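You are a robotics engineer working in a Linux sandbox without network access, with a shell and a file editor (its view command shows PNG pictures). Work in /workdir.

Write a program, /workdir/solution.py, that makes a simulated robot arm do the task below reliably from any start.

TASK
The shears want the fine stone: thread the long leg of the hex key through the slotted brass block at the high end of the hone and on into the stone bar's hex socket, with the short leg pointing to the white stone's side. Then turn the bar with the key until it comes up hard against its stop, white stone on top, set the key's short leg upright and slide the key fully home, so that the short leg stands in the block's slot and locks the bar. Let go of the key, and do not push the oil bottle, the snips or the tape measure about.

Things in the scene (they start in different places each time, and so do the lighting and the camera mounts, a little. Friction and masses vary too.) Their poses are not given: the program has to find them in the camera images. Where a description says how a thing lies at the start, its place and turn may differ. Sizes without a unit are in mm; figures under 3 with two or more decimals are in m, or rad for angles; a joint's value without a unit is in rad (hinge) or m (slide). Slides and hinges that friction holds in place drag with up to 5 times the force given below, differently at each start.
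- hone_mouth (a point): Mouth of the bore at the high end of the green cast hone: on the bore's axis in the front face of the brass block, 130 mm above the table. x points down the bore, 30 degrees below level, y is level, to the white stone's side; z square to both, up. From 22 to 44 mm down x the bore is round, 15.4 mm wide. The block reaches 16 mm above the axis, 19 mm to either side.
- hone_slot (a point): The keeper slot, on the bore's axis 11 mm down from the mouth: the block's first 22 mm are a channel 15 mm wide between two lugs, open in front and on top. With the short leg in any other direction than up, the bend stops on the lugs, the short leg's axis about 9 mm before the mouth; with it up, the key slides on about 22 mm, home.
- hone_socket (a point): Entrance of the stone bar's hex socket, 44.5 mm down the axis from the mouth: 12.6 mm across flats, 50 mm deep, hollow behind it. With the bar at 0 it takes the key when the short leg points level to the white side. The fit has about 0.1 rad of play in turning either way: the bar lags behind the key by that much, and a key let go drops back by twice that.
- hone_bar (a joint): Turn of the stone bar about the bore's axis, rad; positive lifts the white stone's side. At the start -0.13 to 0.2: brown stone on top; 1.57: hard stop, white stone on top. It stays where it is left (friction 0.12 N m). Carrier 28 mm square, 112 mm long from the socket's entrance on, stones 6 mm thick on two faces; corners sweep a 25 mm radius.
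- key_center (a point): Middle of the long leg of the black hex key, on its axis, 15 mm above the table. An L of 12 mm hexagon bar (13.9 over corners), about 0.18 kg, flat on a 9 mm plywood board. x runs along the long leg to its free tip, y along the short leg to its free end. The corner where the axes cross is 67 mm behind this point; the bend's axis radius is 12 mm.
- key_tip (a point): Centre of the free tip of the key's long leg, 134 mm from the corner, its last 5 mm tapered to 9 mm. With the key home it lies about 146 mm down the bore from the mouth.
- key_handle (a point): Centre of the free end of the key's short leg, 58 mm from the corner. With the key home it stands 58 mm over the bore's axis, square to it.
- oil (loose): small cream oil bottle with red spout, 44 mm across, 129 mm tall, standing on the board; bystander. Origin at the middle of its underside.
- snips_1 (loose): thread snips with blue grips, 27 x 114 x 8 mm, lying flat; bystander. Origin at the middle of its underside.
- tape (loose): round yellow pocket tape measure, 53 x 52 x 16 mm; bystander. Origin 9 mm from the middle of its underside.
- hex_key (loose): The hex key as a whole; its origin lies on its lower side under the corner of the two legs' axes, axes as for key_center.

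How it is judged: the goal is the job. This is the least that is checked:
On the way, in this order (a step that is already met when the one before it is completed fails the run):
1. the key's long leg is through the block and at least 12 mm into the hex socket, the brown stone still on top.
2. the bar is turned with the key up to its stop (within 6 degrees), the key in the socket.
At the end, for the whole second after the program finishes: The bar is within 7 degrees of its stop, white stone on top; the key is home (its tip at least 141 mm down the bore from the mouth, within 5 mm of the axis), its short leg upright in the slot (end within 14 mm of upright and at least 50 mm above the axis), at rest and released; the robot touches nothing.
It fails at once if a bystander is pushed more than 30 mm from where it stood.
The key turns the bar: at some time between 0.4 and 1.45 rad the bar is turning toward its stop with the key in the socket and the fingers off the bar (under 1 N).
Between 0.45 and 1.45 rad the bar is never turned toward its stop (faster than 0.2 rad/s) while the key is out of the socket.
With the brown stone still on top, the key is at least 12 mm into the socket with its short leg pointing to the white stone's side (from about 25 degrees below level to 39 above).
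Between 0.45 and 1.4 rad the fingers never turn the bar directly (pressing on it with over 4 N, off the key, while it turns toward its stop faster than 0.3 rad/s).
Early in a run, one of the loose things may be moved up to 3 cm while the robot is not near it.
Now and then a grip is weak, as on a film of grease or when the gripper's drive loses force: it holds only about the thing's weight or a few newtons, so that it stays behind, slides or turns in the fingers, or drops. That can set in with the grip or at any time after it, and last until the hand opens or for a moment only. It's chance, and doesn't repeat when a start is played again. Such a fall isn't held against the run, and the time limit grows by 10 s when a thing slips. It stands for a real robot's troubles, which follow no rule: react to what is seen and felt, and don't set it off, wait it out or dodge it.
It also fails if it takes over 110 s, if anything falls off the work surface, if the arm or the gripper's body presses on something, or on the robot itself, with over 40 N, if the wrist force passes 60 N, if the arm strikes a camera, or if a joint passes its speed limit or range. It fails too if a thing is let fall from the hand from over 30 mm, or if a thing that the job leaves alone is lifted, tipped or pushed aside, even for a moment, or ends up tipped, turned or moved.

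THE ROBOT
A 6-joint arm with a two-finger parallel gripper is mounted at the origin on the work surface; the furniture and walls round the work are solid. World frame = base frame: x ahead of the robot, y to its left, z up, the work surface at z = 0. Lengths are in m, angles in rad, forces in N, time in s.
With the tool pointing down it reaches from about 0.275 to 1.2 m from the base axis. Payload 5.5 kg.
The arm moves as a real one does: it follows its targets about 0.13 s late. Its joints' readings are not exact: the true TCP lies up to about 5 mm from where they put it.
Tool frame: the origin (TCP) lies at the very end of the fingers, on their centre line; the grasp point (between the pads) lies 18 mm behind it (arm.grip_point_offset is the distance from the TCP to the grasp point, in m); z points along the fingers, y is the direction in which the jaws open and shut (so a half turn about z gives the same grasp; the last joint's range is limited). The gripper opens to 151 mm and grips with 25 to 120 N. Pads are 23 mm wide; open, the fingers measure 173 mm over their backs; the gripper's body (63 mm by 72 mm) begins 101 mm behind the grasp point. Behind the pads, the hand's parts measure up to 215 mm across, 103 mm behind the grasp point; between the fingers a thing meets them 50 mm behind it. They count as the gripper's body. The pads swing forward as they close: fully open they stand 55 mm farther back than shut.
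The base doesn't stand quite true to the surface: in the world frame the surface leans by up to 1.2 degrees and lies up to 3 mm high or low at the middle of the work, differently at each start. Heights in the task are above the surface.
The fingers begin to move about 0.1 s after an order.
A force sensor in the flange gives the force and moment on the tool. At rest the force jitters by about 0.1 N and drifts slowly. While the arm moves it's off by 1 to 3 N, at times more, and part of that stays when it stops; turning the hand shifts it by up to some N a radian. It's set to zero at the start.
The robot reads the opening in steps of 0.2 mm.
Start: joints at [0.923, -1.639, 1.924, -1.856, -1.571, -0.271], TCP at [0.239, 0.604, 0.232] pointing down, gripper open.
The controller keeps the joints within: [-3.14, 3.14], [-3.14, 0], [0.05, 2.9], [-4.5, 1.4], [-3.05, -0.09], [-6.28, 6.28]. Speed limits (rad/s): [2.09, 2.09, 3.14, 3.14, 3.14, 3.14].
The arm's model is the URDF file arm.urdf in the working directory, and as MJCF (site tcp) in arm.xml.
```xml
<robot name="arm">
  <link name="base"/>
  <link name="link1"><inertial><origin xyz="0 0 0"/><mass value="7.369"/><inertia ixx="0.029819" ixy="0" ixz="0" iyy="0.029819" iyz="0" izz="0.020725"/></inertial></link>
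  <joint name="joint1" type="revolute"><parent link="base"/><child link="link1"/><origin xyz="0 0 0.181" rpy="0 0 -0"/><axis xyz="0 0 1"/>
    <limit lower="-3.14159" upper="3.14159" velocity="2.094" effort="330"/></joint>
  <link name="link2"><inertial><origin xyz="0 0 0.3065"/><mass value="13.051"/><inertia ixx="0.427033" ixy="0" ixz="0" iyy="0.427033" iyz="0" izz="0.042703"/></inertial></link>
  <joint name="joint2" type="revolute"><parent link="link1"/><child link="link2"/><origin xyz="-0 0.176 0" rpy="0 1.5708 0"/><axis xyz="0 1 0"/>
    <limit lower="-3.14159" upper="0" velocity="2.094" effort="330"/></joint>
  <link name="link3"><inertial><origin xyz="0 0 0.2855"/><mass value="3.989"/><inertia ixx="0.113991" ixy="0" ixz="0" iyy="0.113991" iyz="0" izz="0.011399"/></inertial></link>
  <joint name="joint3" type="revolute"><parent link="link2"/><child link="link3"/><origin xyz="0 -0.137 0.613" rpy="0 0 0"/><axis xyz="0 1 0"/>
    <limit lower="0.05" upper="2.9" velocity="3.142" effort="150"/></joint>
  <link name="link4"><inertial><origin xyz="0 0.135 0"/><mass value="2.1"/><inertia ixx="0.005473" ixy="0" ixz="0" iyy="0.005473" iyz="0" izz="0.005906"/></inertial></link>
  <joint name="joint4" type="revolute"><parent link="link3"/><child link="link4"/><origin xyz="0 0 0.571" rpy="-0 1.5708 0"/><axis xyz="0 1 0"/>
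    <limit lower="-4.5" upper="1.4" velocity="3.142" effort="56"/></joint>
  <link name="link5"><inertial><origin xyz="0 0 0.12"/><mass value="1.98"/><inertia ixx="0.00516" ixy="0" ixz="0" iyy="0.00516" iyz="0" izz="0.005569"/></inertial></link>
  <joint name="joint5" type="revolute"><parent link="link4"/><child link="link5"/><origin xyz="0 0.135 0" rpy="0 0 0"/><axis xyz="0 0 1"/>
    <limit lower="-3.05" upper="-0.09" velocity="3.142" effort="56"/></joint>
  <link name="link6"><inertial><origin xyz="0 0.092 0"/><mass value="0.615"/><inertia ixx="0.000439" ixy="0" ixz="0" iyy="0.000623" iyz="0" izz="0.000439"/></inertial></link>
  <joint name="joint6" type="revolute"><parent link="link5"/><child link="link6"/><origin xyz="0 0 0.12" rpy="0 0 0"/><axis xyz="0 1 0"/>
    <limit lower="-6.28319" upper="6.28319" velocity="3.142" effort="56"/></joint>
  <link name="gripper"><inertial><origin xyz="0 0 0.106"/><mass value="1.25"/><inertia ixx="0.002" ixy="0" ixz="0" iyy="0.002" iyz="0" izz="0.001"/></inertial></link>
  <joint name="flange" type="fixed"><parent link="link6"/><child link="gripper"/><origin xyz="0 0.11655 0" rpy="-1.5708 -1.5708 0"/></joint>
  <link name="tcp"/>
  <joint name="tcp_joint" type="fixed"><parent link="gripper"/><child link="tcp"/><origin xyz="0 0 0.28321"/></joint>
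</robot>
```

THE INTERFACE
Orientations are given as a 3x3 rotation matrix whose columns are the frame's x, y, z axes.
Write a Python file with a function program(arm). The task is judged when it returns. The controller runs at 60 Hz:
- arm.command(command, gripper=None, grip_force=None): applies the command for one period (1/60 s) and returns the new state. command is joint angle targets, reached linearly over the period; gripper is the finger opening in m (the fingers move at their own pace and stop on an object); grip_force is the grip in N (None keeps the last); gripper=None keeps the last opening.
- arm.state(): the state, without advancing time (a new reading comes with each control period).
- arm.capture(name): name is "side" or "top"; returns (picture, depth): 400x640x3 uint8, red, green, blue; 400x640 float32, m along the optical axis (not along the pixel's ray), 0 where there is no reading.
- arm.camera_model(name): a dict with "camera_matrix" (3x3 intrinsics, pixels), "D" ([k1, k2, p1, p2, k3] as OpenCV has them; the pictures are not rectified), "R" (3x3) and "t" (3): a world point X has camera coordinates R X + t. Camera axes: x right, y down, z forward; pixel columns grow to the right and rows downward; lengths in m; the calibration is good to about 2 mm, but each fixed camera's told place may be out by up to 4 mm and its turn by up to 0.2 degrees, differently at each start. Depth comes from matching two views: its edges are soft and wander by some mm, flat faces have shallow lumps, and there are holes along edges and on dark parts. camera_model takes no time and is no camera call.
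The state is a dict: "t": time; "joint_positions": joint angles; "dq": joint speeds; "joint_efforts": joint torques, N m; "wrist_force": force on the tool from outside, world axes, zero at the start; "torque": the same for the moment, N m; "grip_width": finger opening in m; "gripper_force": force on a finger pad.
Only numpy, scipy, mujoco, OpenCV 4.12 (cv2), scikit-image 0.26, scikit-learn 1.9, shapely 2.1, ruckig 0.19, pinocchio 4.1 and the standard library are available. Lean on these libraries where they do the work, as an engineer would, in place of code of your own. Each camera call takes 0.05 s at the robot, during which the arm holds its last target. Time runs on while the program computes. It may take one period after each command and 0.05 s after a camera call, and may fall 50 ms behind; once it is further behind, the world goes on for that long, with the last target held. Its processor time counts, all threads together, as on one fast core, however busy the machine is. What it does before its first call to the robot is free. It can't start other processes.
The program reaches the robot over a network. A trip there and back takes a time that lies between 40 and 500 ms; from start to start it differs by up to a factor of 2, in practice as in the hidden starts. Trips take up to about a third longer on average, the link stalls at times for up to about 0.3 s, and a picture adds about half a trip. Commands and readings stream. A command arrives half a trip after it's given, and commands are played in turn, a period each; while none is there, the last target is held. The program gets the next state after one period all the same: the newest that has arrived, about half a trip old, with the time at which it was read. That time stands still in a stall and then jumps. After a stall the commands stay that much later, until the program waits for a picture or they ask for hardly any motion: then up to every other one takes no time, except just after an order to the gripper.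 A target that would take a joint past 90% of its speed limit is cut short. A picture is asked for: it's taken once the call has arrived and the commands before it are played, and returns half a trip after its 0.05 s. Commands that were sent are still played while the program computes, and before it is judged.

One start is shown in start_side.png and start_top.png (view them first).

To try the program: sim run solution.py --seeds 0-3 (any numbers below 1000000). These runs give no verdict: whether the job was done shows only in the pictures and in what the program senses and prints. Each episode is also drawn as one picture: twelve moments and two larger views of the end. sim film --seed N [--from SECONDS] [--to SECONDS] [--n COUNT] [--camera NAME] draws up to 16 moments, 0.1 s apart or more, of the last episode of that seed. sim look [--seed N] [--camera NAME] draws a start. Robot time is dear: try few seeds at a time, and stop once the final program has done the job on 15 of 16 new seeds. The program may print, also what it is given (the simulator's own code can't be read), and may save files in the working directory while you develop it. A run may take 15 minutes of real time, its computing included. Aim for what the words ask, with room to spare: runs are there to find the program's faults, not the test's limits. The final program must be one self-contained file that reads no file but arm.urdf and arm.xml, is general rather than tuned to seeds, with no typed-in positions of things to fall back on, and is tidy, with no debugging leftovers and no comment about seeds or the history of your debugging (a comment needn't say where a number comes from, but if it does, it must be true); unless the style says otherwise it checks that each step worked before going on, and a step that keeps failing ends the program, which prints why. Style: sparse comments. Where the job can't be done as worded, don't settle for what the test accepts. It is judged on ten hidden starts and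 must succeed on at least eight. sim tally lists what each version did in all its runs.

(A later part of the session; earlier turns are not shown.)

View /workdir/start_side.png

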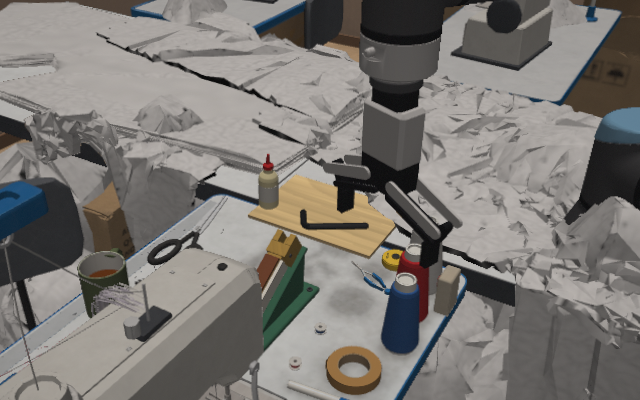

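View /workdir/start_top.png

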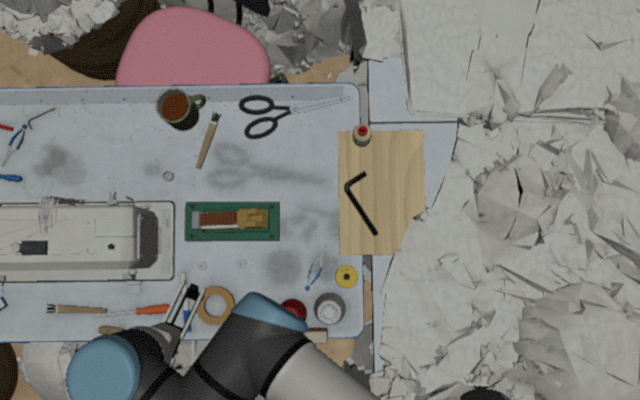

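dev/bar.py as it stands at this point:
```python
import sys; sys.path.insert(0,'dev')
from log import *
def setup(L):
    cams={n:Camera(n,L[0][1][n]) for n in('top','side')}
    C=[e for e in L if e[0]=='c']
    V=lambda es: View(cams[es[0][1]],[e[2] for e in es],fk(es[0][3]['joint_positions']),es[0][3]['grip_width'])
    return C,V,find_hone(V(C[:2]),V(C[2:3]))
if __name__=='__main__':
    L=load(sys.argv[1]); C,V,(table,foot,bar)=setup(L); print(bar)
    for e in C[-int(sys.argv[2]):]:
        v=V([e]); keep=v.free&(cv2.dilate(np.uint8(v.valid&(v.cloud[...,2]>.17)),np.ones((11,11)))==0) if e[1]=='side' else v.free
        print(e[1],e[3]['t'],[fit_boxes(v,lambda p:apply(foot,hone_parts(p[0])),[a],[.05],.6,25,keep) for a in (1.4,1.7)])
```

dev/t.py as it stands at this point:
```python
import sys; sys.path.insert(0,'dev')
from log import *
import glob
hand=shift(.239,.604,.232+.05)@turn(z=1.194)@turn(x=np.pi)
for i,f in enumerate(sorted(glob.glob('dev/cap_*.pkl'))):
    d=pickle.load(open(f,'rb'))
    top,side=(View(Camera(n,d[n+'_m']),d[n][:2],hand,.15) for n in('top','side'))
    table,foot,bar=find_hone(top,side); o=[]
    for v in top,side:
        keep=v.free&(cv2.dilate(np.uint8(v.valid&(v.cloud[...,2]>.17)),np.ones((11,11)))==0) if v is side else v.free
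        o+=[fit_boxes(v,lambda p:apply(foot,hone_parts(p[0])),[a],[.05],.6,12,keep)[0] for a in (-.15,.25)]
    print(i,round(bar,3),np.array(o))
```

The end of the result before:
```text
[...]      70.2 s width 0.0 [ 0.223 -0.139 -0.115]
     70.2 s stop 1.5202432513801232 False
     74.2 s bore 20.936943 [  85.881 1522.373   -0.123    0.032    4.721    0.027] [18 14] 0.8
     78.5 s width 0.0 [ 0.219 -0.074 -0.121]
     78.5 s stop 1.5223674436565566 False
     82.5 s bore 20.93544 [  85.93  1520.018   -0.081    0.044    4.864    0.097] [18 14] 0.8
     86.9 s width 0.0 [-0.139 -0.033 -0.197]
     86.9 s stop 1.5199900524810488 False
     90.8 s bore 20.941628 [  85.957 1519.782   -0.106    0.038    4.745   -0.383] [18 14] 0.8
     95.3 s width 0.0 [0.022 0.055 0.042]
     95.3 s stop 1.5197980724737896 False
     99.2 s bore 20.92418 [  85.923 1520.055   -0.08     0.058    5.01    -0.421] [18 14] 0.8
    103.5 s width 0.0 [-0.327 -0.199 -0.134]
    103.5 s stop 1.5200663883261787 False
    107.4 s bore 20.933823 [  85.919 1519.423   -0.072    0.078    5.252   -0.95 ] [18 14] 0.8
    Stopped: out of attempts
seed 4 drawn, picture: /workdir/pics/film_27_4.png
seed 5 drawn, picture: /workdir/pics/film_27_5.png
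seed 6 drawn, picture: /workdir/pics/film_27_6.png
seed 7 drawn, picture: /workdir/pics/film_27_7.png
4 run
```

```bash
cd /workdir; python3 dev/log.py 344222 5.9 7 3; python3 dev/log.py 317457 50 54.5 10; python3 dev/log.py 317457 61 62.5 5; python3 dev/log.py 316584 3; cp dev/a.png dev/b.png; python3 dev/log.py 342962 4; sim film --seed 4 --from 4.5 --n 4;  sim film --seed 7 --from 45 --to 63 --n 16
```

View /workdir/dev/b.png

View /workdir/pics/film_27_4.png

```text
5.90 [484.8 209.7 135.2] [-0.3 -0.4 69.3] [ 0.1 -0.7 -1.4] [-0.02  0.05  0.  ] 40.1 0
5.94 [484.8 209.6 127.8] [-0.3 -0.4 72.4] [ 0.4 -0.5 -0.9] [-0.03  0.04  0.01] 40.1 0
5.98 [484.6 209.6 119.6] [-0.3 -0.4 73.9] [ 0.4 -0.1 -0.9] [-0.03  0.06 -0.01] 40.1 0
6.03 [484.4 209.6 109.1] [-0.3 -0.4 71.9] [ 0.5  0.1 -0.4] [-0.03  0.06 -0.01] 40.1 0
6.09 [484.3 209.6  96.3] [-0.3 -0.4 66.3] [ 1.1 -0.5 -0.5] [-0.03  0.05 -0.  ] 40.1 0
6.12 [484.1 209.6  88.8] [-0.2 -0.3 64.7] [ 0.2 -0.7  0.2] [-0.03  0.04  0.  ] 40.1 0
6.17 [483.9 209.6  77.6] [-0.2 -0.3 58. ] [ 1.2 -0.6  0.5] [-0.03  0.05  0.  ] 40.1 0
6.24 [483.6 209.5  63.2] [-0.1 -0.2 46.6] [ 0.5 -0.8 -0.1] [-0.03  0.05 -0.01] 40.1 0
6.29 [483.4 209.5  53.1] [-0.1 -0.1 38.4] [ 0.3 -1.  -0. ] [-0.04  0.05  0.  ] 40.1 0
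6.33 [483.2 209.5  45.4] [-0.   0.  31.4] [ 0.2 -1.3  0.4] [-0.03  0.04 -0.  ] 40.1 0
6.38 [482.9 209.5  37.1] [ 0.   0.1 23.4] [0.6 0.1 0.6] [-0.03  0.04  0.  ] 40.1 0
6.45 [482.7 209.4  28.1] [ 0.1  0.2 14.4] [ 0.8 -0.5  1.2] [-0.02  0.06  0.  ] 40.1 0
50.00 [455.2 399.2 190.5] [ 1.5 -0.1 -1.8] [-1.5  4.7  2.9] [ 1.13  0.29 -0.11] 10.3 40
50.13 [455.9 399.1 190.6] [ 1.5 -0.1 -1.9] [-1.   4.8  3.2] [ 1.17  0.35 -0.1 ] 10.3 40
50.34 [457.  399.1 190.7] [ 1.5 -0.1 -1.7] [-0.8  3.9  3.1] [ 1.18  0.44 -0.1 ] 10.3 40
50.51 [457.9 398.9 190.8] [ 1.4 -0.1 -1.7] [-1.   4.   3.1] [ 1.2   0.51 -0.1 ] 10.3 40
50.62 [458.5 398.9 190.9] [ 1.6 -0.1 -1.9] [-0.8  3.8  3.4] [ 1.21  0.56 -0.1 ] 10.3 40
50.84 [459.7 398.7 191. ] [ 1.4 -0.1 -1.7] [-0.6  4.3  3.9] [ 1.22  0.66 -0.09] 10.3 40
51.01 [460.6 398.6 191. ] [ 1.4 -0.1 -1.7] [0.2 3.8 4. ] [ 1.24  0.73 -0.08] 10.3 40
51.17 [461.4 398.5 191. ] [ 1.4 -0.  -1.8] [-0.6  4.2  3.9] [ 1.31  0.56 -0.08] 10.3 40
51.33 [462.2 398.4 191.1] [ 1.6 -0.  -1.8] [-1.6  3.5  3.9] [ 1.39  0.42 -0.06] 10.3 40
51.51 [463.1 398.3 191.1] [ 1.6 -0.  -1.8] [-2.4  3.1  5.7] [ 1.59  0.08 -0.03] 10.3 40
51.66 [463.8 398.2 191.1] [ 1.7 -0.  -1.9] [-2.8  2.9  5.8] [ 1.67 -0.1  -0.01] 10.3 40
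51.84 [464.7 398.  191.1] [ 1.7  0.  -1.9] [-3.3  2.7  6.3] [ 1.76 -0.21 -0.  ] 10.3 40
52.00 [465.5 397.9 191. ] [ 1.7  0.1 -2. ] [-4.   3.1  7.4] [ 1.86 -0.46  0.02] 10.3 40
52.16 [466.2 397.8 191. ] [ 1.8  0.1 -2.1] [-3.5  2.3  7.8] [ 1.89 -0.54  0.02] 10.3 41
52.28 [466.8 397.6 190.9] [ 2.   0.  -2.3] [-4.6  2.1  9.5] [ 2.01 -0.87  0.02] 10.3 40
52.48 [467.9 397.4 190.8] [ 1.9  0.1 -2.2] [-3.9  2.9  8.6] [ 1.97 -0.7   0.03] 10.3 40
52.62 [468.6 397.2 190.7] [ 2.   0.1 -2.3] [-3.6  2.2  8.3] [ 1.99 -0.47  0.03] 10.3 41
52.84 [469.7 396.9 190.5] [ 1.8  0.1 -2.1] [-3.8  1.6 10. ] [ 2.11 -0.73  0.05] 10.3 40
53.00 [470.8 396.5 190.1] [ 1.5  0.1 -1.8] [0.4 2.1 5.5] [1.93 0.59 0.04] 10.3 41
53.17 [471.5 396.4 190. ] [ 1.4  0.1 -1.6] [-1.9  1.7  8.4] [ 2.04 -0.12  0.05] 10.3 41
53.33 [472.2 396.2 189.9] [ 1.1  0.1 -1. ] [-3.   2.   9.3] [ 2.04 -0.28  0.06] 10.3 40
53.49 [473.  395.7 189.3] [ 0.1  0.1 -0.3] [5.9 3.  0.9] [1.47 2.88 0.14] 19.2 0
53.67 [473.3 395.5 189.3] [-0. -0.  0.] [5.2 3.3 1.4] [1.49 2.78 0.14] 33.9 0
53.83 [473.3 395.6 189.3] [-0.   0.  -0.2] [5.4 3.2 1.3] [1.5  2.78 0.14] 33.9 0
53.95 [473.3 395.6 189.3] [ -0.    0.  -21.5] [5.3 3.4 1.4] [1.49 2.77 0.14] 33.9 0
54.17 [476.5 395.4 190.1] [  0.1  -0.  -52. ] [5.5 3.1 3.6] [1.5  2.78 0.15] 33.9 0
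54.31 [495.7 394.7 194.4] [  0.1   0.1 -37.1] [6.1 2.8 2.5] [1.5  2.79 0.15] 33.9 0
54.48 [525.5 393.2 200.5] [-18.   10.8 -10.9] [ 6.3  2.8 -0.4] [1.5  2.8  0.14] 33.9 0
61.00 [451.9 399.8 189.1] [ 0. -0.  0.] [3.4 2.9 1.9] [1.47 1.89 0.1 ] 33.9 0
61.08 [451.9 399.8 189. ] [-0. -0.  0.] [3.6 3.3 2.2] [1.47 1.89 0.09] 33.9 0
61.17 [452.  399.8 189. ] [-0. -0.  0.] [3.4 3.2 2. ] [1.48 1.89 0.09] 33.0 0
61.25 [451.9 399.8 189. ] [-0. -0. -0.] [3.6 3.1 1.9] [1.48 1.89 0.1 ] 29.8 0
61.32 [451.9 399.8 189. ] [ 0.  0. -0.] [3.4 3.3 2. ] [1.47 1.89 0.1 ] 26.6 0
61.42 [451.9 399.8 189. ] [-0. -0.  0.] [3.3 3.  1.8] [1.47 1.89 0.1 ] 21.8 0
61.48 [451.9 399.8 189. ] [-0.  0. -0.] [3.6 3.1 1.5] [1.47 1.9  0.1 ] 19.2 0
61.58 [451.9 399.8 189. ] [-0.  0.  0.] [3.5 3.1 1.7] [1.47 1.89 0.1 ] 14.4 0
61.67 [452.  399.8 189.1] [-0. -0.  0.] [3.3 2.9 1.7] [1.47 1.89 0.1 ] 9.4 0
61.73 [451.9 399.8 189. ] [ 0. -0.  0.] [3.5 3.1 2.1] [1.47 1.9  0.09] 0.5 0
61.81 [451.9 399.8 189. ] [-0. -0.  0.] [3.5 3.1 1.9] [1.48 1.9  0.09] 0.0 0
61.92 [451.9 399.8 189. ] [-0.  0. -0.] [3.7 2.9 2.1] [1.48 1.89 0.1 ] 0.0 0
62.01 [451.9 399.8 189. ] [-0. -0. -0.] [3.3 3.1 2.1] [1.48 1.89 0.1 ] 0.0 0
62.08 [451.9 399.8 189.1] [-0. -0.  0.] [3.2 3.  1.9] [1.48 1.9  0.09] 0.0 0
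62.17 [451.9 399.8 189. ] [ 0. -0. -0.] [3.4 3.1 1.9] [1.48 1.89 0.1 ] 0.0 0
62.23 [451.9 399.8 189. ] [-0.  0. -0.] [3.3 2.8 2. ] [1.48 1.89 0.1 ] 0.0 0
62.32 [451.9 399.8 189. ] [-0.  0. -0.] [3.4 3.1 2.1] [1.48 1.89 0.09] 3.9 0
62.42 [451.9 399.8 189. ] [-0.  0. -0.] [3.4 2.9 2. ] [1.47 1.89 0.09] 19.7 0
62.50 [451.9 399.8 189. ] [ 0. -0.  0.] [3.6 3.1 2. ] [1.48 1.9  0.1 ] 32.7 0
picture: /workdir/pics/part_2_4.png
picture: /workdir/pics/part_3_7.png
```

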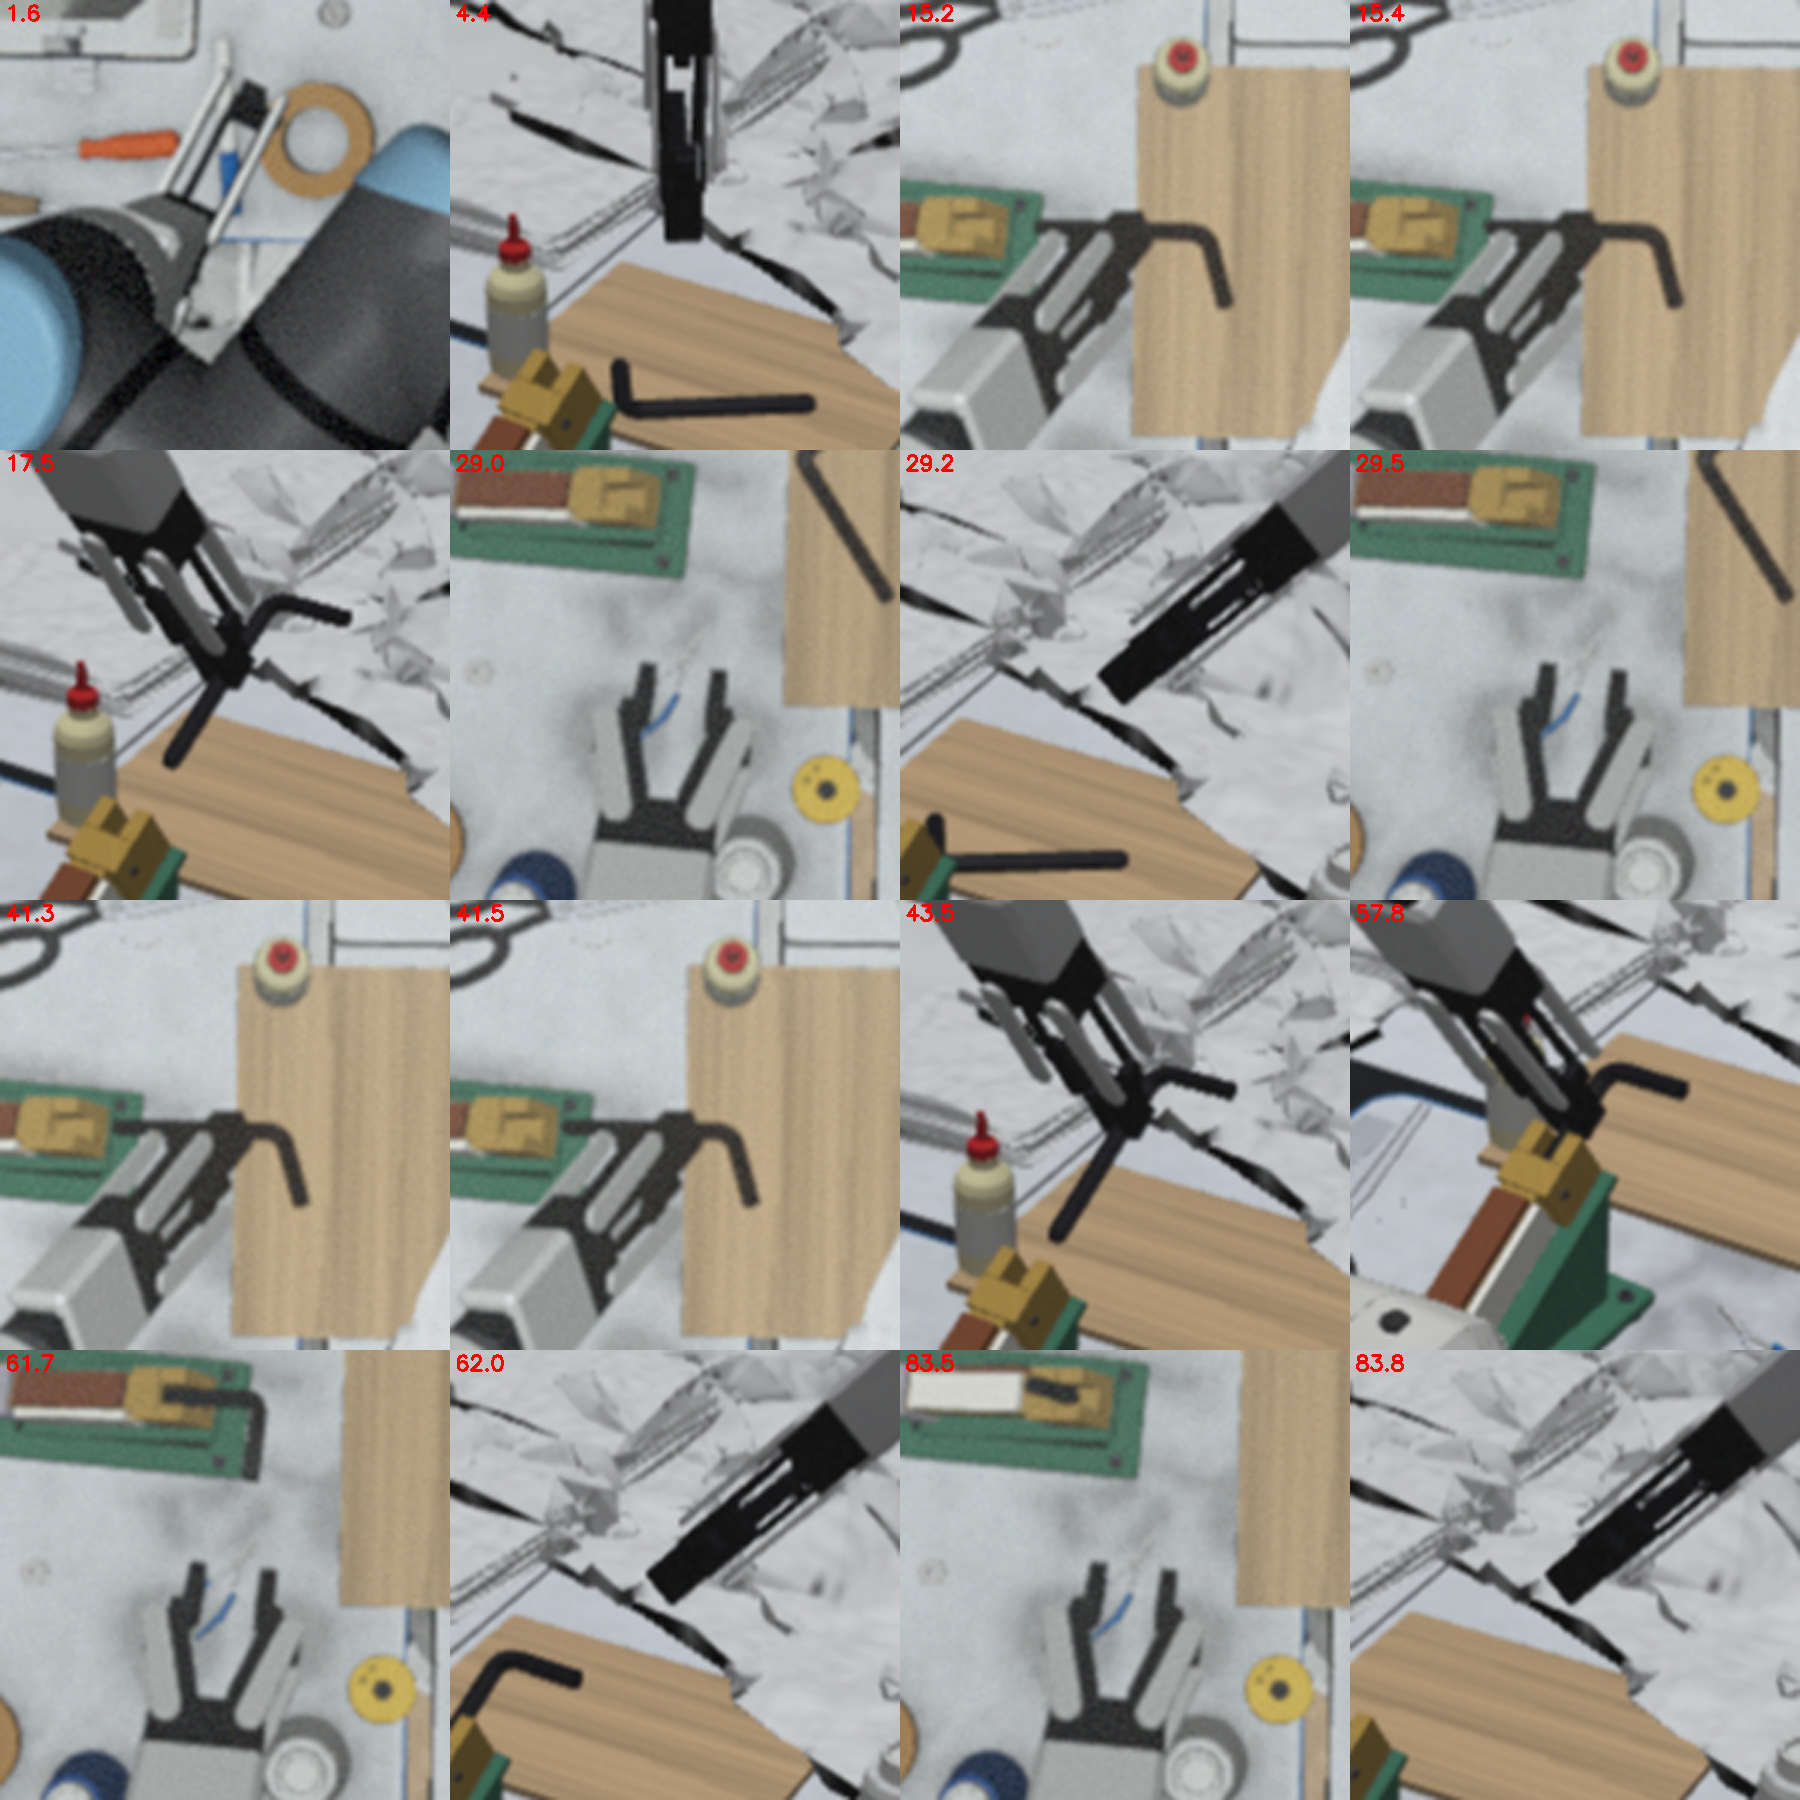

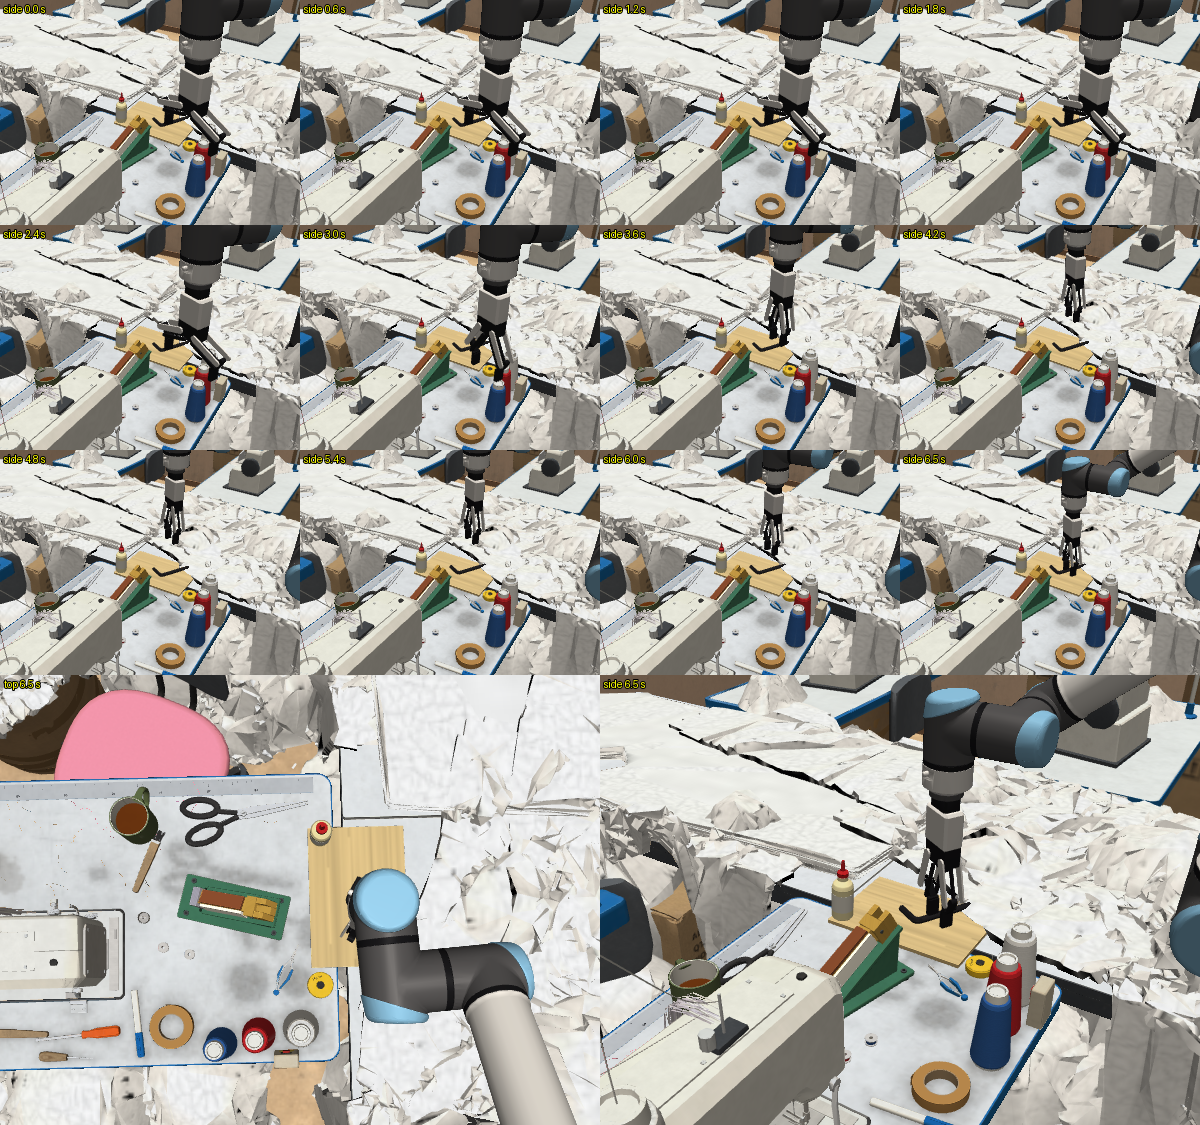

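```bash
cd /workdir; cp dev/a.png dev/b.png; cat > dev/t.py <<'E'
import sys; sys.path.insert(0,'dev')
from bar import *
L=load(317457); C,V,(table,foot,bar)=setup(L)
crops([L[0]]+C[9:13],apply(foot@FOOT_TO_MOUTH,[-.02,0,0]))
E
python3 dev/t.py
```

View /workdir/dev/a.png

View /workdir/dev/b.png

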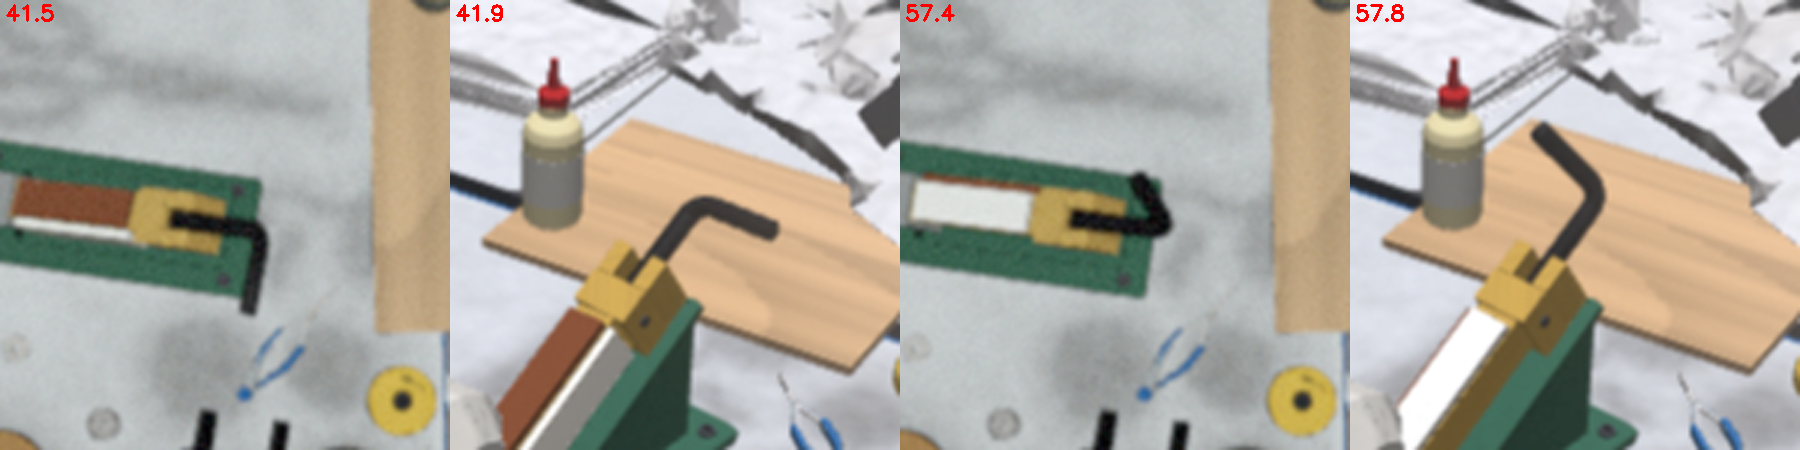

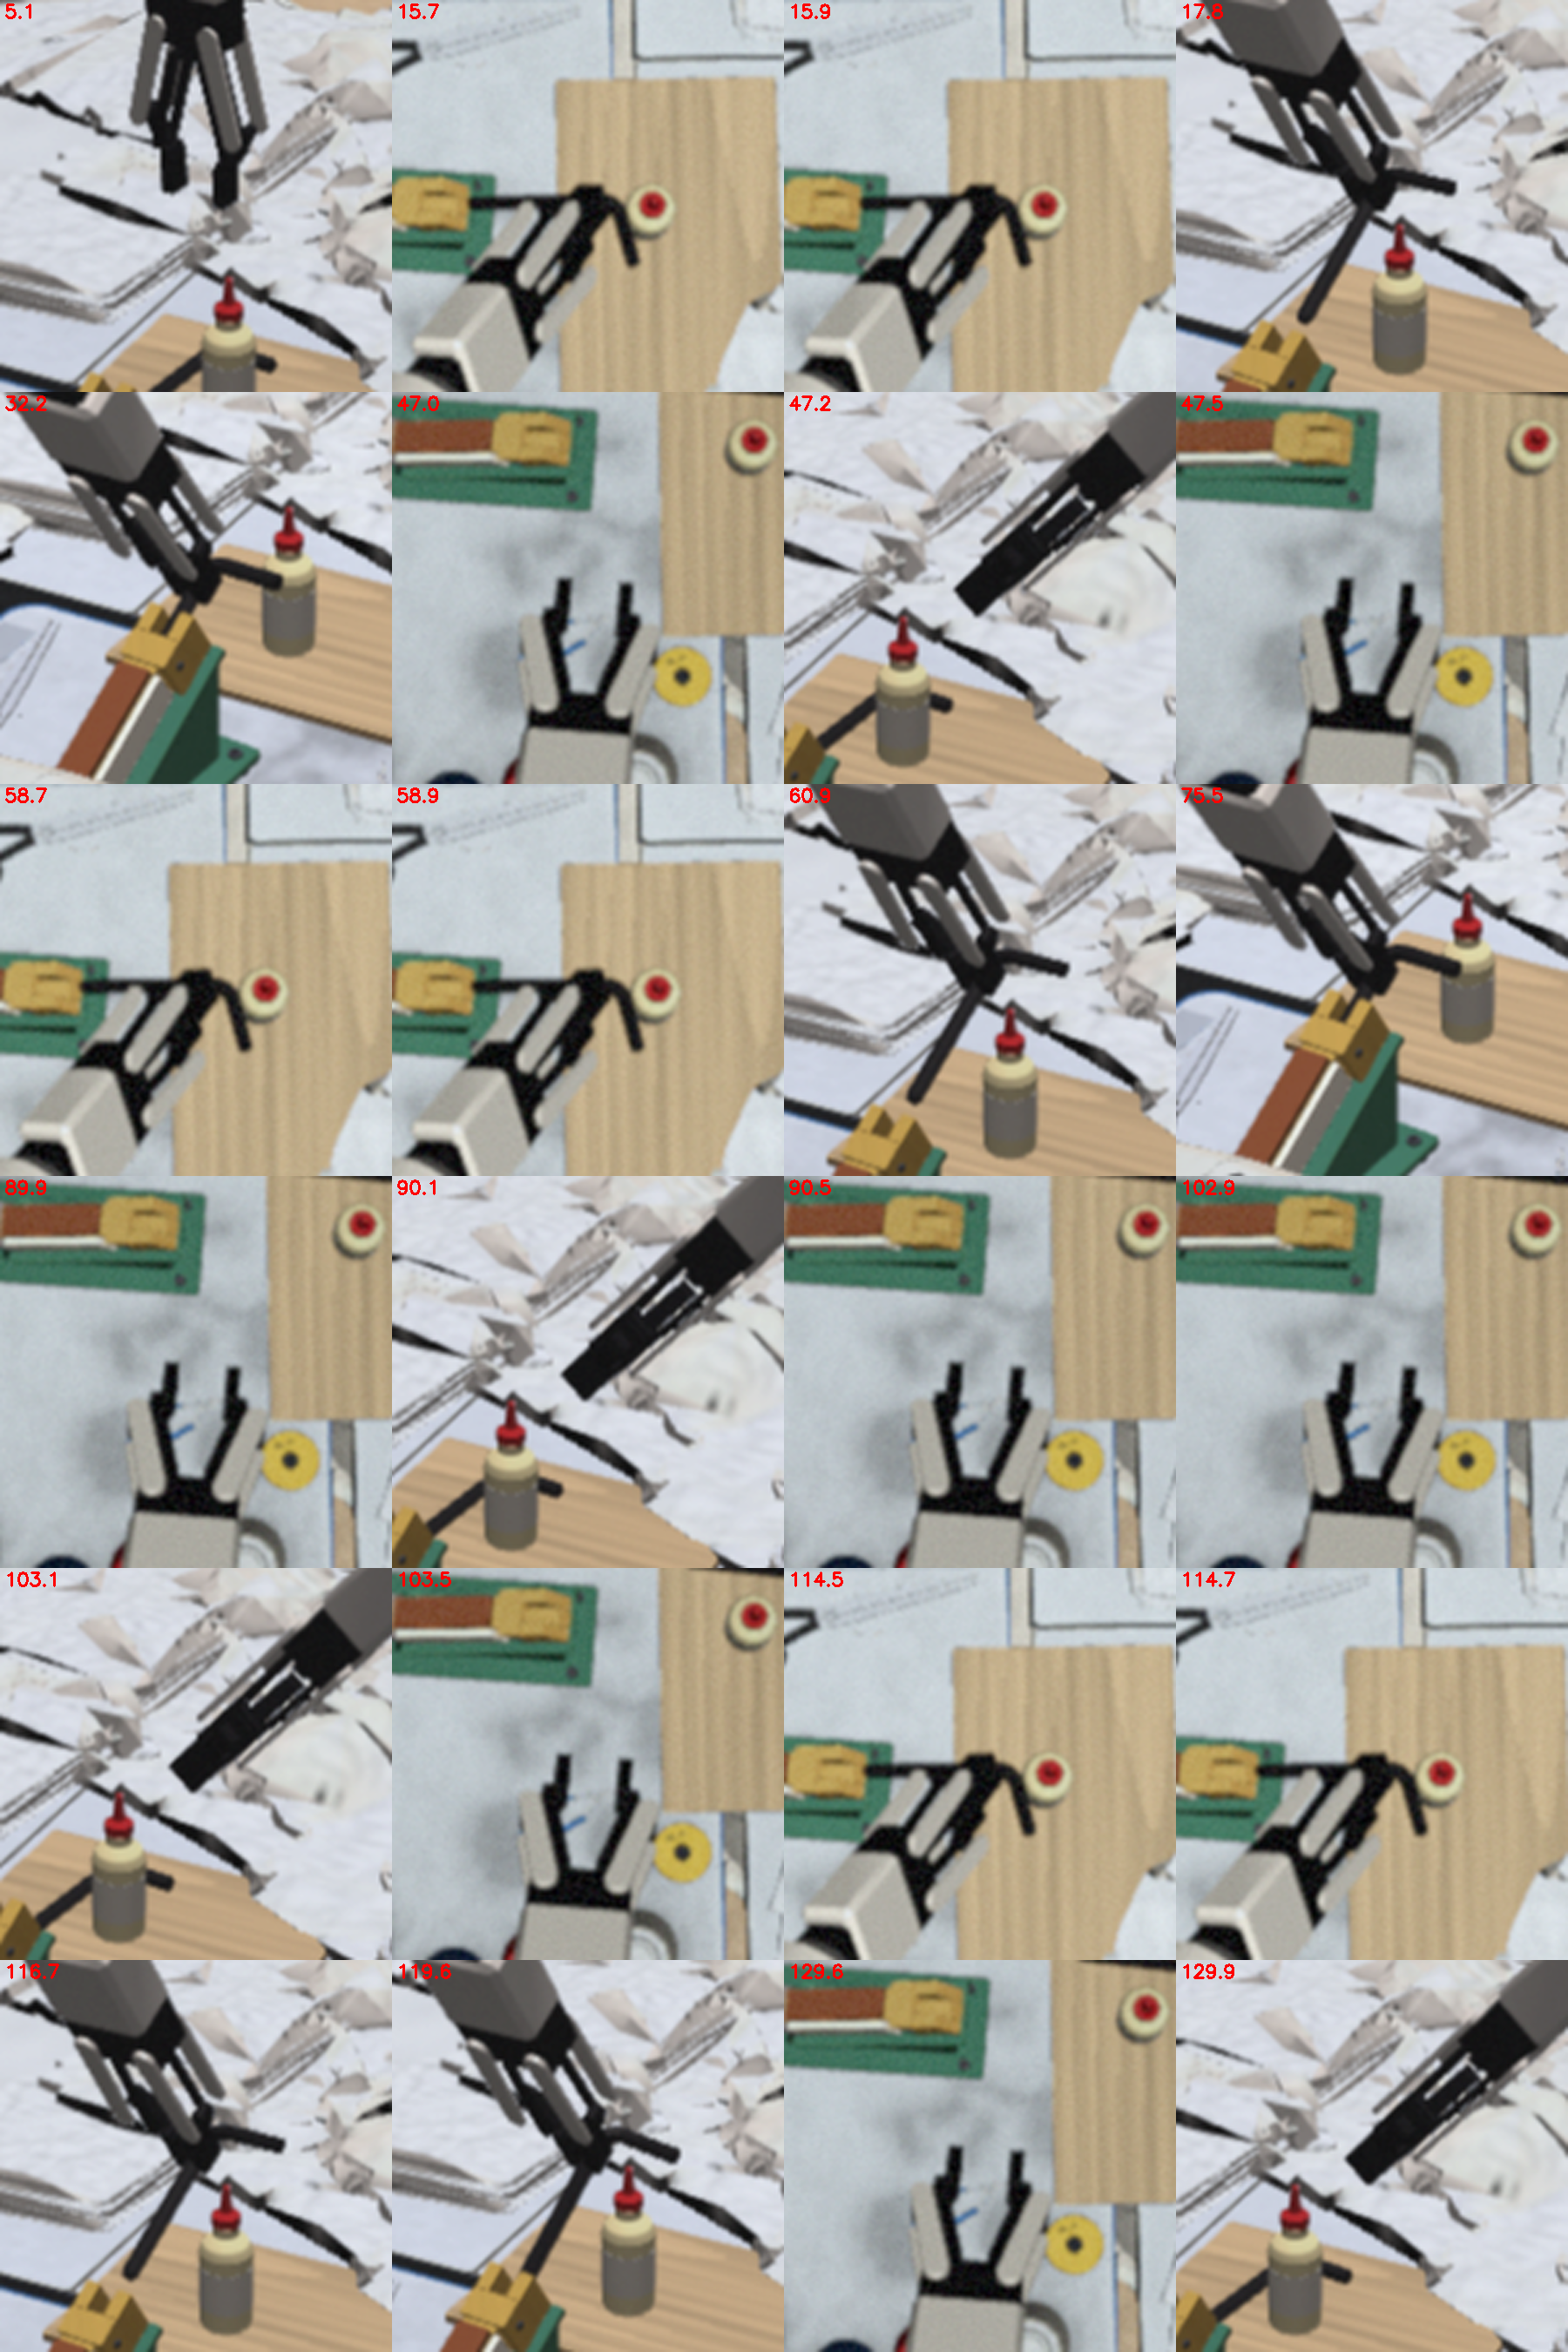

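```bash
cd /workdir; cat > dev/t.py <<'E'
import sys; sys.path.insert(0,'dev')
from bar import *
def Mx(n,t0,t1,k):
    L=load(n); C,V,(table,foot,bar)=setup(L); M=foot@FOOT_TO_MOUTH; rows=[]
    for e in L:
        if e[0]=='s' and t0<e[3]['t']<t1:
            s=e[3]; A=fk(s['joint_positions']); W=apply(A,[0,0,-.39976]); F=s['wrist_force']
            tq=s['torque']-3.28*np.cross(A[:3,2],[0,0,-1]); z=M[:3,:3].T@A[:3,2]; ang=np.arctan2(z[1],-z[2])+np.pi/4
            t=(M@turn(x=ang))[:3,2]
            rows.append([s['t'],ang,-(tq+np.cross(W-M[:3,3],F))@M[:3,0],-F@t,-tq@M[:3,0]])
    r=np.array(rows); r=r[:len(r)//k*k].reshape(-1,k,5).mean(1); r[:,2:]-=r[0,2:]; print(n);print(r.round(2))
    return C,V,foot
C,V,foot=Mx(317457,44.7,54,20)
for e in C[11:13]:
    v=V([e]); keep=v.free&(cv2.dilate(np.uint8(v.valid&(v.cloud[...,2]>.17)),np.ones((11,11)))==0) if e[1]=='side' else v.free
    print(e[1],[fit_boxes(v,lambda p:apply(foot,hone_parts(p[0])),[a],[.05],1.0,20,keep)[0].round(2) for a in (1.5,1.6,1.7,1.8,1.9)])
Mx(316584,64.6,74,20)
E
python3 dev/t.py; python3 dev/log.py 342962 116.5 119.5 8;python3 dev/log.py 342962 96.5 99 8
```

```text
317457
[[44.85  0.08  0.    0.    0.  ]
 [45.2   0.08  0.04 -1.34 -0.5 ]
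 [45.52  0.08  0.07 -1.36 -0.48]
 [45.87  0.13  0.15 -1.31 -0.25]
 [46.2   0.26  0.17 -0.45 -0.84]
 [46.55  0.4   0.14  2.01 -1.66]
 [46.87  0.53  0.19  2.71 -1.94]
 [47.2   0.66 -0.05  2.86 -2.14]
 [47.53  0.78 -0.37  3.34 -2.29]
 [47.86  0.92 -0.4   3.96 -2.41]
 [48.2   1.05 -0.7   4.17 -2.47]
 [48.53  1.18 -0.99  4.21 -2.48]
 [48.87  1.32 -1.27  4.22 -2.45]
 [49.19  1.45 -1.59  4.09 -2.37]
 [49.53  1.57 -1.84  3.86 -2.49]
 [49.88  1.62 -1.99  3.5  -2.14]
 [50.2   1.67 -2.    3.64 -2.06]
 [50.53  1.71 -1.95  3.62 -2.  ]
 [50.87  1.76 -2.16  3.54 -1.93]
 [51.21  1.81 -2.16  4.01 -2.18]
 [51.54  1.86 -2.01  6.02 -2.65]
 [51.88  1.9  -1.99  7.6  -3.1 ]
 [52.19  1.95 -2.12  9.3  -3.51]
 [52.53  1.99 -2.19  9.03 -3.42]
 [52.88  2.04 -2.73  5.48 -2.7 ]
 [53.21  2.09 -2.45  8.18 -3.15]
 [53.54  2.12 -2.91  0.23 -1.  ]
 [53.86  2.12 -3.02 -2.33 -0.25]]
top [np.float64(1.55), np.float64(1.6), np.float64(1.6), np.float64(1.6), np.float64(1.6)]
side [np.float64(1.53), np.float64(1.66), np.float64(1.66), np.float64(1.82), np.float64(1.82)]
316584
[[64.77  0.02  0.    0.    0.  ]
 [65.11  0.02  0.01 -1.26 -0.34]
 [65.44  0.02  0.12 -1.21 -0.17]
 [65.76  0.09  0.26 -0.55 -0.1 ]
 [66.11  0.23  0.48 -0.11  0.01]
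 [66.41  0.34  0.32  0.01  0.17]
 [66.77  0.46  0.41  0.3   0.68]
 [67.11  0.59  0.29  0.57  0.78]
 [67.43  0.72  0.3   0.87  1.07]
 [67.76  0.85  0.25  0.9   1.27]
 [68.11  0.99  0.22  0.75  1.35]
 [68.43  1.12  0.17  0.96  1.4 ]
 [68.73  1.23  0.12  0.93  1.28]
 [69.11  1.36  0.02  0.76  1.41]
 [69.43  1.48 -0.11  0.45  1.22]
 [69.77  1.59 -0.17  0.33  0.87]
 [70.11  1.63 -0.11  0.3   0.84]
 [70.44  1.68 -0.21  0.28  0.62]
 [70.76  1.73 -0.07  1.51  0.25]
 [71.11  1.78 -0.03  3.49 -0.61]
 [71.44  1.82  0.14  6.41 -1.57]
 [71.77  1.87  0.12  9.25 -2.54]
 [72.1   1.91  0.06 11.36 -3.75]
 [72.44  1.84 -0.73  4.11 -2.44]
 [72.77  1.7  -0.58  2.44 -1.4 ]
 [73.1   1.6  -0.45  1.87 -1.16]
 [73.44  1.59 -0.43  2.05 -2.14]
 [73.77  1.59 -0.41  2.01 -2.6 ]]
116.75 [541.1 285.5 189.3] [-0.1  0.1 -0.1] [ 5.  -0.8  2.6] [-0.14  2.1   0.18] 7.3 56
116.88 [541.1 285.5 189.3] [5.  0.1 0.1] [ 4.8 -0.9  2.3] [-0.14  2.11  0.17] 7.3 56
117.02 [541.2 285.9 189.1] [11.7  0.2  0.4] [ 4.6 -0.6  2. ] [-0.14  2.09  0.18] 7.3 56
117.14 [541.7 289.5 187. ] [7.6 0.1 0.3] [ 3.6 -0.4  2. ] [-0.13  2.01  0.16] 7.3 56
117.26 [542.  294.3 183.9] [ 1.9  0.2 -0.1] [ 5.4 -0.9  2.4] [-0.1   2.24  0.16] 7.3 56
117.42 [542.1 295.8 182.9] [ 0.1  0.1 -0.2] [ 5.3 -1.   2.2] [-0.1   2.13  0.17] 7.3 56
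117.55 [542.2 295.9 182.9] [-0.   0.1 -0.1] [ 4.6 -0.8  2.3] [-0.1   2.1   0.17] 7.3 56
117.67 [542.2 296.  182.9] [ 0.6  0.1 -0.1] [ 4.8 -0.9  2.1] [-0.1   2.1   0.18] 7.3 56
117.79 [542.2 296.1 182.8] [ 1.1  0.1 -0.1] [ 4.5 -1.   2.2] [-0.1   2.08  0.17] 7.3 56
117.94 [542.2 296.5 182.5] [ 1.1  0.1 -0.2] [ 4.6 -0.9  2.5] [-0.11  2.1   0.17] 7.3 56
118.07 [542.3 297.  182.3] [ 1.1  0.1 -0.1] [ 4.7 -0.3  2.8] [-0.13  2.11  0.17] 7.3 56
118.21 [542.3 297.6 182. ] [ 1.1  0.1 -0.1] [ 4.5 -0.   1.7] [-0.27  2.13  0.16] 7.3 56
118.35 [542.4 298.1 181.7] [ 1.1  0.1 -0.1] [ 4.6 -0.7  2.7] [-0.15  2.11  0.16] 7.1 53
118.48 [542.4 298.6 181.4] [ 1.1  0.1 -0.1] [ 4.4 -0.6  2.5] [-0.15  2.11  0.16] 7.1 53
118.62 [542.5 299.1 181.1] [ 1.1  0.1 -0.2] [ 4.5 -0.5  2.8] [-0.14  2.12  0.16] 7.1 53
118.75 [542.5 299.7 180.8] [ 1.1  0.1 -0.1] [ 4.7 -0.8  2.9] [-0.14  2.06  0.16] 7.1 53
118.87 [542.5 299.8 180.7] [ 1.3  0.1 -0.2] [-0.6 -0.9  2.5] [-0.04  0.15  0.13] 7.1 53
118.98 [542.6 300.  180.6] [ 1.4 -0.  -0.1] [-5.4 -1.   2.1] [ 0.02 -1.81  0.11] 7.1 53
119.14 [542.8 300.1 180.5] [-0.3 -0.1 -0.2] [-9.2 -1.3  1.4] [ 0.08 -3.45  0.09] 7.1 53
119.28 [542.8 299.9 180.5] [-0.1 -0.2 -0.2] [-5.1 -0.9  1.7] [-0.   -1.82  0.13] 7.1 53
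96.50 [603.7 174.3   7.3] [-0.  0. -0.] [-1.4 -1.1  0.5] [ 0.03 -0.11 -0.01] 21.1 0
96.62 [603.7 174.3   7.3] [ 0. -0.  0.] [-1.1  0.1 -0.1] [-0.41 -0.14 -0.02] 18.3 1
96.76 [603.9 174.3   7.5] [ 0.  -0.2  0.2] [-2.  -3.9 -8.8] [ 1.14 -0.41  0.05] 12.1 14
96.90 [604.1 174.3   7.7] [-0.  -0.4  0.4] [-1.8 -2.4 -6.5] [ 0.77 -0.31  0.03] 11.0 25
97.03 [603.9 174.3   7.4] [-0.  -0.2  0.2] [-0.9 -0.   0.1] [-0.33 -0.09  0.  ] 13.1 5
97.13 [603.9 174.3   7.4] [-0.  -0.2  0.1] [-0.9 -0.1 -0.2] [-0.26 -0.09 -0.  ] 13.3 4
97.30 [603.9 174.3   7.4] [-0.  -0.2 -1.4] [-0.9 -0.2 -0.3] [-0.27 -0.09 -0.  ] 13.3 4
97.42 [603.8 174.3   7.4] [-0.  -0.1 -3.9] [-1.1 -0.1  0.7] [-0.22 -0.09 -0.  ] 13.3 4
97.47 [603.7 174.3   7.5] [ 0.  -0.  -3.7] [-0.9 -0.2  0.8] [-0.17 -0.11  0.  ] 13.3 4
97.68 [603.7 174.3  10.8] [ 0.   0.  -0.5] [-1.1 -1.5 -0. ] [ 0.16 -0.11  0.  ] 13.3 4
97.83 [603.7 174.3  11.2] [-0. -0. -0.] [-1.1 -1.   0.6] [-0.05 -0.1   0.01] 13.3 3
97.97 [603.7 174.3  11.3] [-0. -0. -0.] [-0.9 -0.8  0.4] [-0.07 -0.1   0.01] 13.3 3
98.03 [603.8 174.3  11.3] [-0.  -0.1  0. ] [-0.9 -1.   0.5] [-0.06 -0.09  0.01] 13.3 3
98.03 [603.8 174.3  11.3] [-0.  -0.1  0. ] [-0.9 -1.   0.5] [-0.06 -0.09  0.01] 13.3 3
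98.34 [603.7 174.3  11.3] [-0. -0. -0.] [-0.8 -1.   0.5] [-0.06 -0.1   0.01] 13.3 4
98.50 [603.7 174.3  11.3] [-0.  -0.  -4.8] [-0.9 -1.2  0.5] [-0.05 -0.1   0.01] 13.3 4
98.63 [603.7 174.2  11.8] [  0.  -0. -22.] [-1.4 -1.6 -2.8] [ 0.25 -0.12  0.  ] 12.8 4
98.76 [603.7 174.1  17.2] [  0.    0.  -46.7] [-1.1 -0.8 -1.8] [ 0.09 -0.1   0.  ] 6.9 4
98.89 [603.3 173.8  33.3] [  0.1   0.3 -66.6] [-1.4 -1.   2.1] [ 0.04 -0.11 -0.  ] 0.0 0
```

```bash
cd /workdir; cat > dev/t.py <<'E'
import sys; sys.path.insert(0,'dev')
from bar import *
def scan(v,foot,angles):
    cam=v.camera; out=[]
    M=foot@FOOT_TO_MOUTH
    xs=np.arange(62,140,2)*MM; 
    # mean colour across the bar, against the model's
    g=np.stack(np.meshgrid(xs,np.arange(-32,32.1,2)*MM,[.02],indexing='ij'),-1)[:,:,0]
    return np.stack([sample(v.image[...,c],cam.project(apply(M,g))).mean(0) for c in range(3)])
for n,idx in((350757,[-6,-4,-2]),(343851,[-2]),(316584,[-2]),(317457,[-2])):
    L=load(n); C,V,(table,foot,bar)=setup(L)
    for i in idx:
        e=C[i]; v=V([e]); p=scan(v,foot,0)
        b=p[2]; lv=(b.max()+b[:4].mean())/2; y=np.arange(-32,32.1,2); k=np.flatnonzero(b>lv)
        print(n,e[1],e[3]['t'],'eye',apply(inv(foot@FOOT_TO_MOUTH),v.camera.eye).round(2),[fit_boxes(v,lambda p:apply(foot,hone_parts(p[0])),[a],[.05],.8,12,v.free)[0].round(2) for a in (1.35,1.5,1.6,1.75)])
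        print('   ',b.round().astype(int)[3:-3])
E
python3 dev/t.py
```

```text
350757 top 61.25 eye [-0.76  0.15  1.06] [np.float64(1.37), np.float64(1.55), np.float64(1.58), np.float64(1.59)]
    [ 59  59  56  50  41  54  99 143 160 162 161 161 161 161 161 161 162 163 162 152 117  65  43  52  57  58  58]
350757 top 77.5417 eye [-0.76  0.15  1.06] [np.float64(1.37), np.float64(1.56), np.float64(1.58), np.float64(1.59)]
    [ 59  58  56  50  42  54  99 142 160 162 161 161 161 161 161 161 161 162 162 152 117  65  42  51  57  58  58]
350757 top 101.7083 eye [-0.76  0.15  1.06] [np.float64(1.36), np.float64(1.55), np.float64(1.58), np.float64(1.59)]
    [ 59  59  56  50  41  54  99 143 160 162 161 161 161 161 161 161 161 162 162 153 117  64  43  52  58  57  58]
343851 top 69.6 eye [-0.69  0.03  1.1 ] [np.float64(1.51), np.float64(1.51), np.float64(1.58), np.float64(1.58)]
    [ 64  61  58  48  35  49  92 128 140 140 140 139 139 139 139 139 139 140 140 127  98  68  60  61  61  59  60]
316584 top 83.4917 eye [-0.74  0.16  1.08] [np.float64(1.38), np.float64(1.54), np.float64(1.57), np.float64(1.57)]
    [ 70  70  68  63  55  54  81 122 142 146 146 146 145 145 145 145 145 146 146 140 114  75  57  64  72  72  69]
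317457 top 107.425 eye [-0.71  0.06  1.05] [np.float64(1.52), np.float64(1.54), np.float64(1.59), np.float64(1.59)]
    [ 55  55  54  47  38  53 102 142 158 159 158 158 158 158 158 158 158 159 158 144 106  67  57  58  57  55  55]
```

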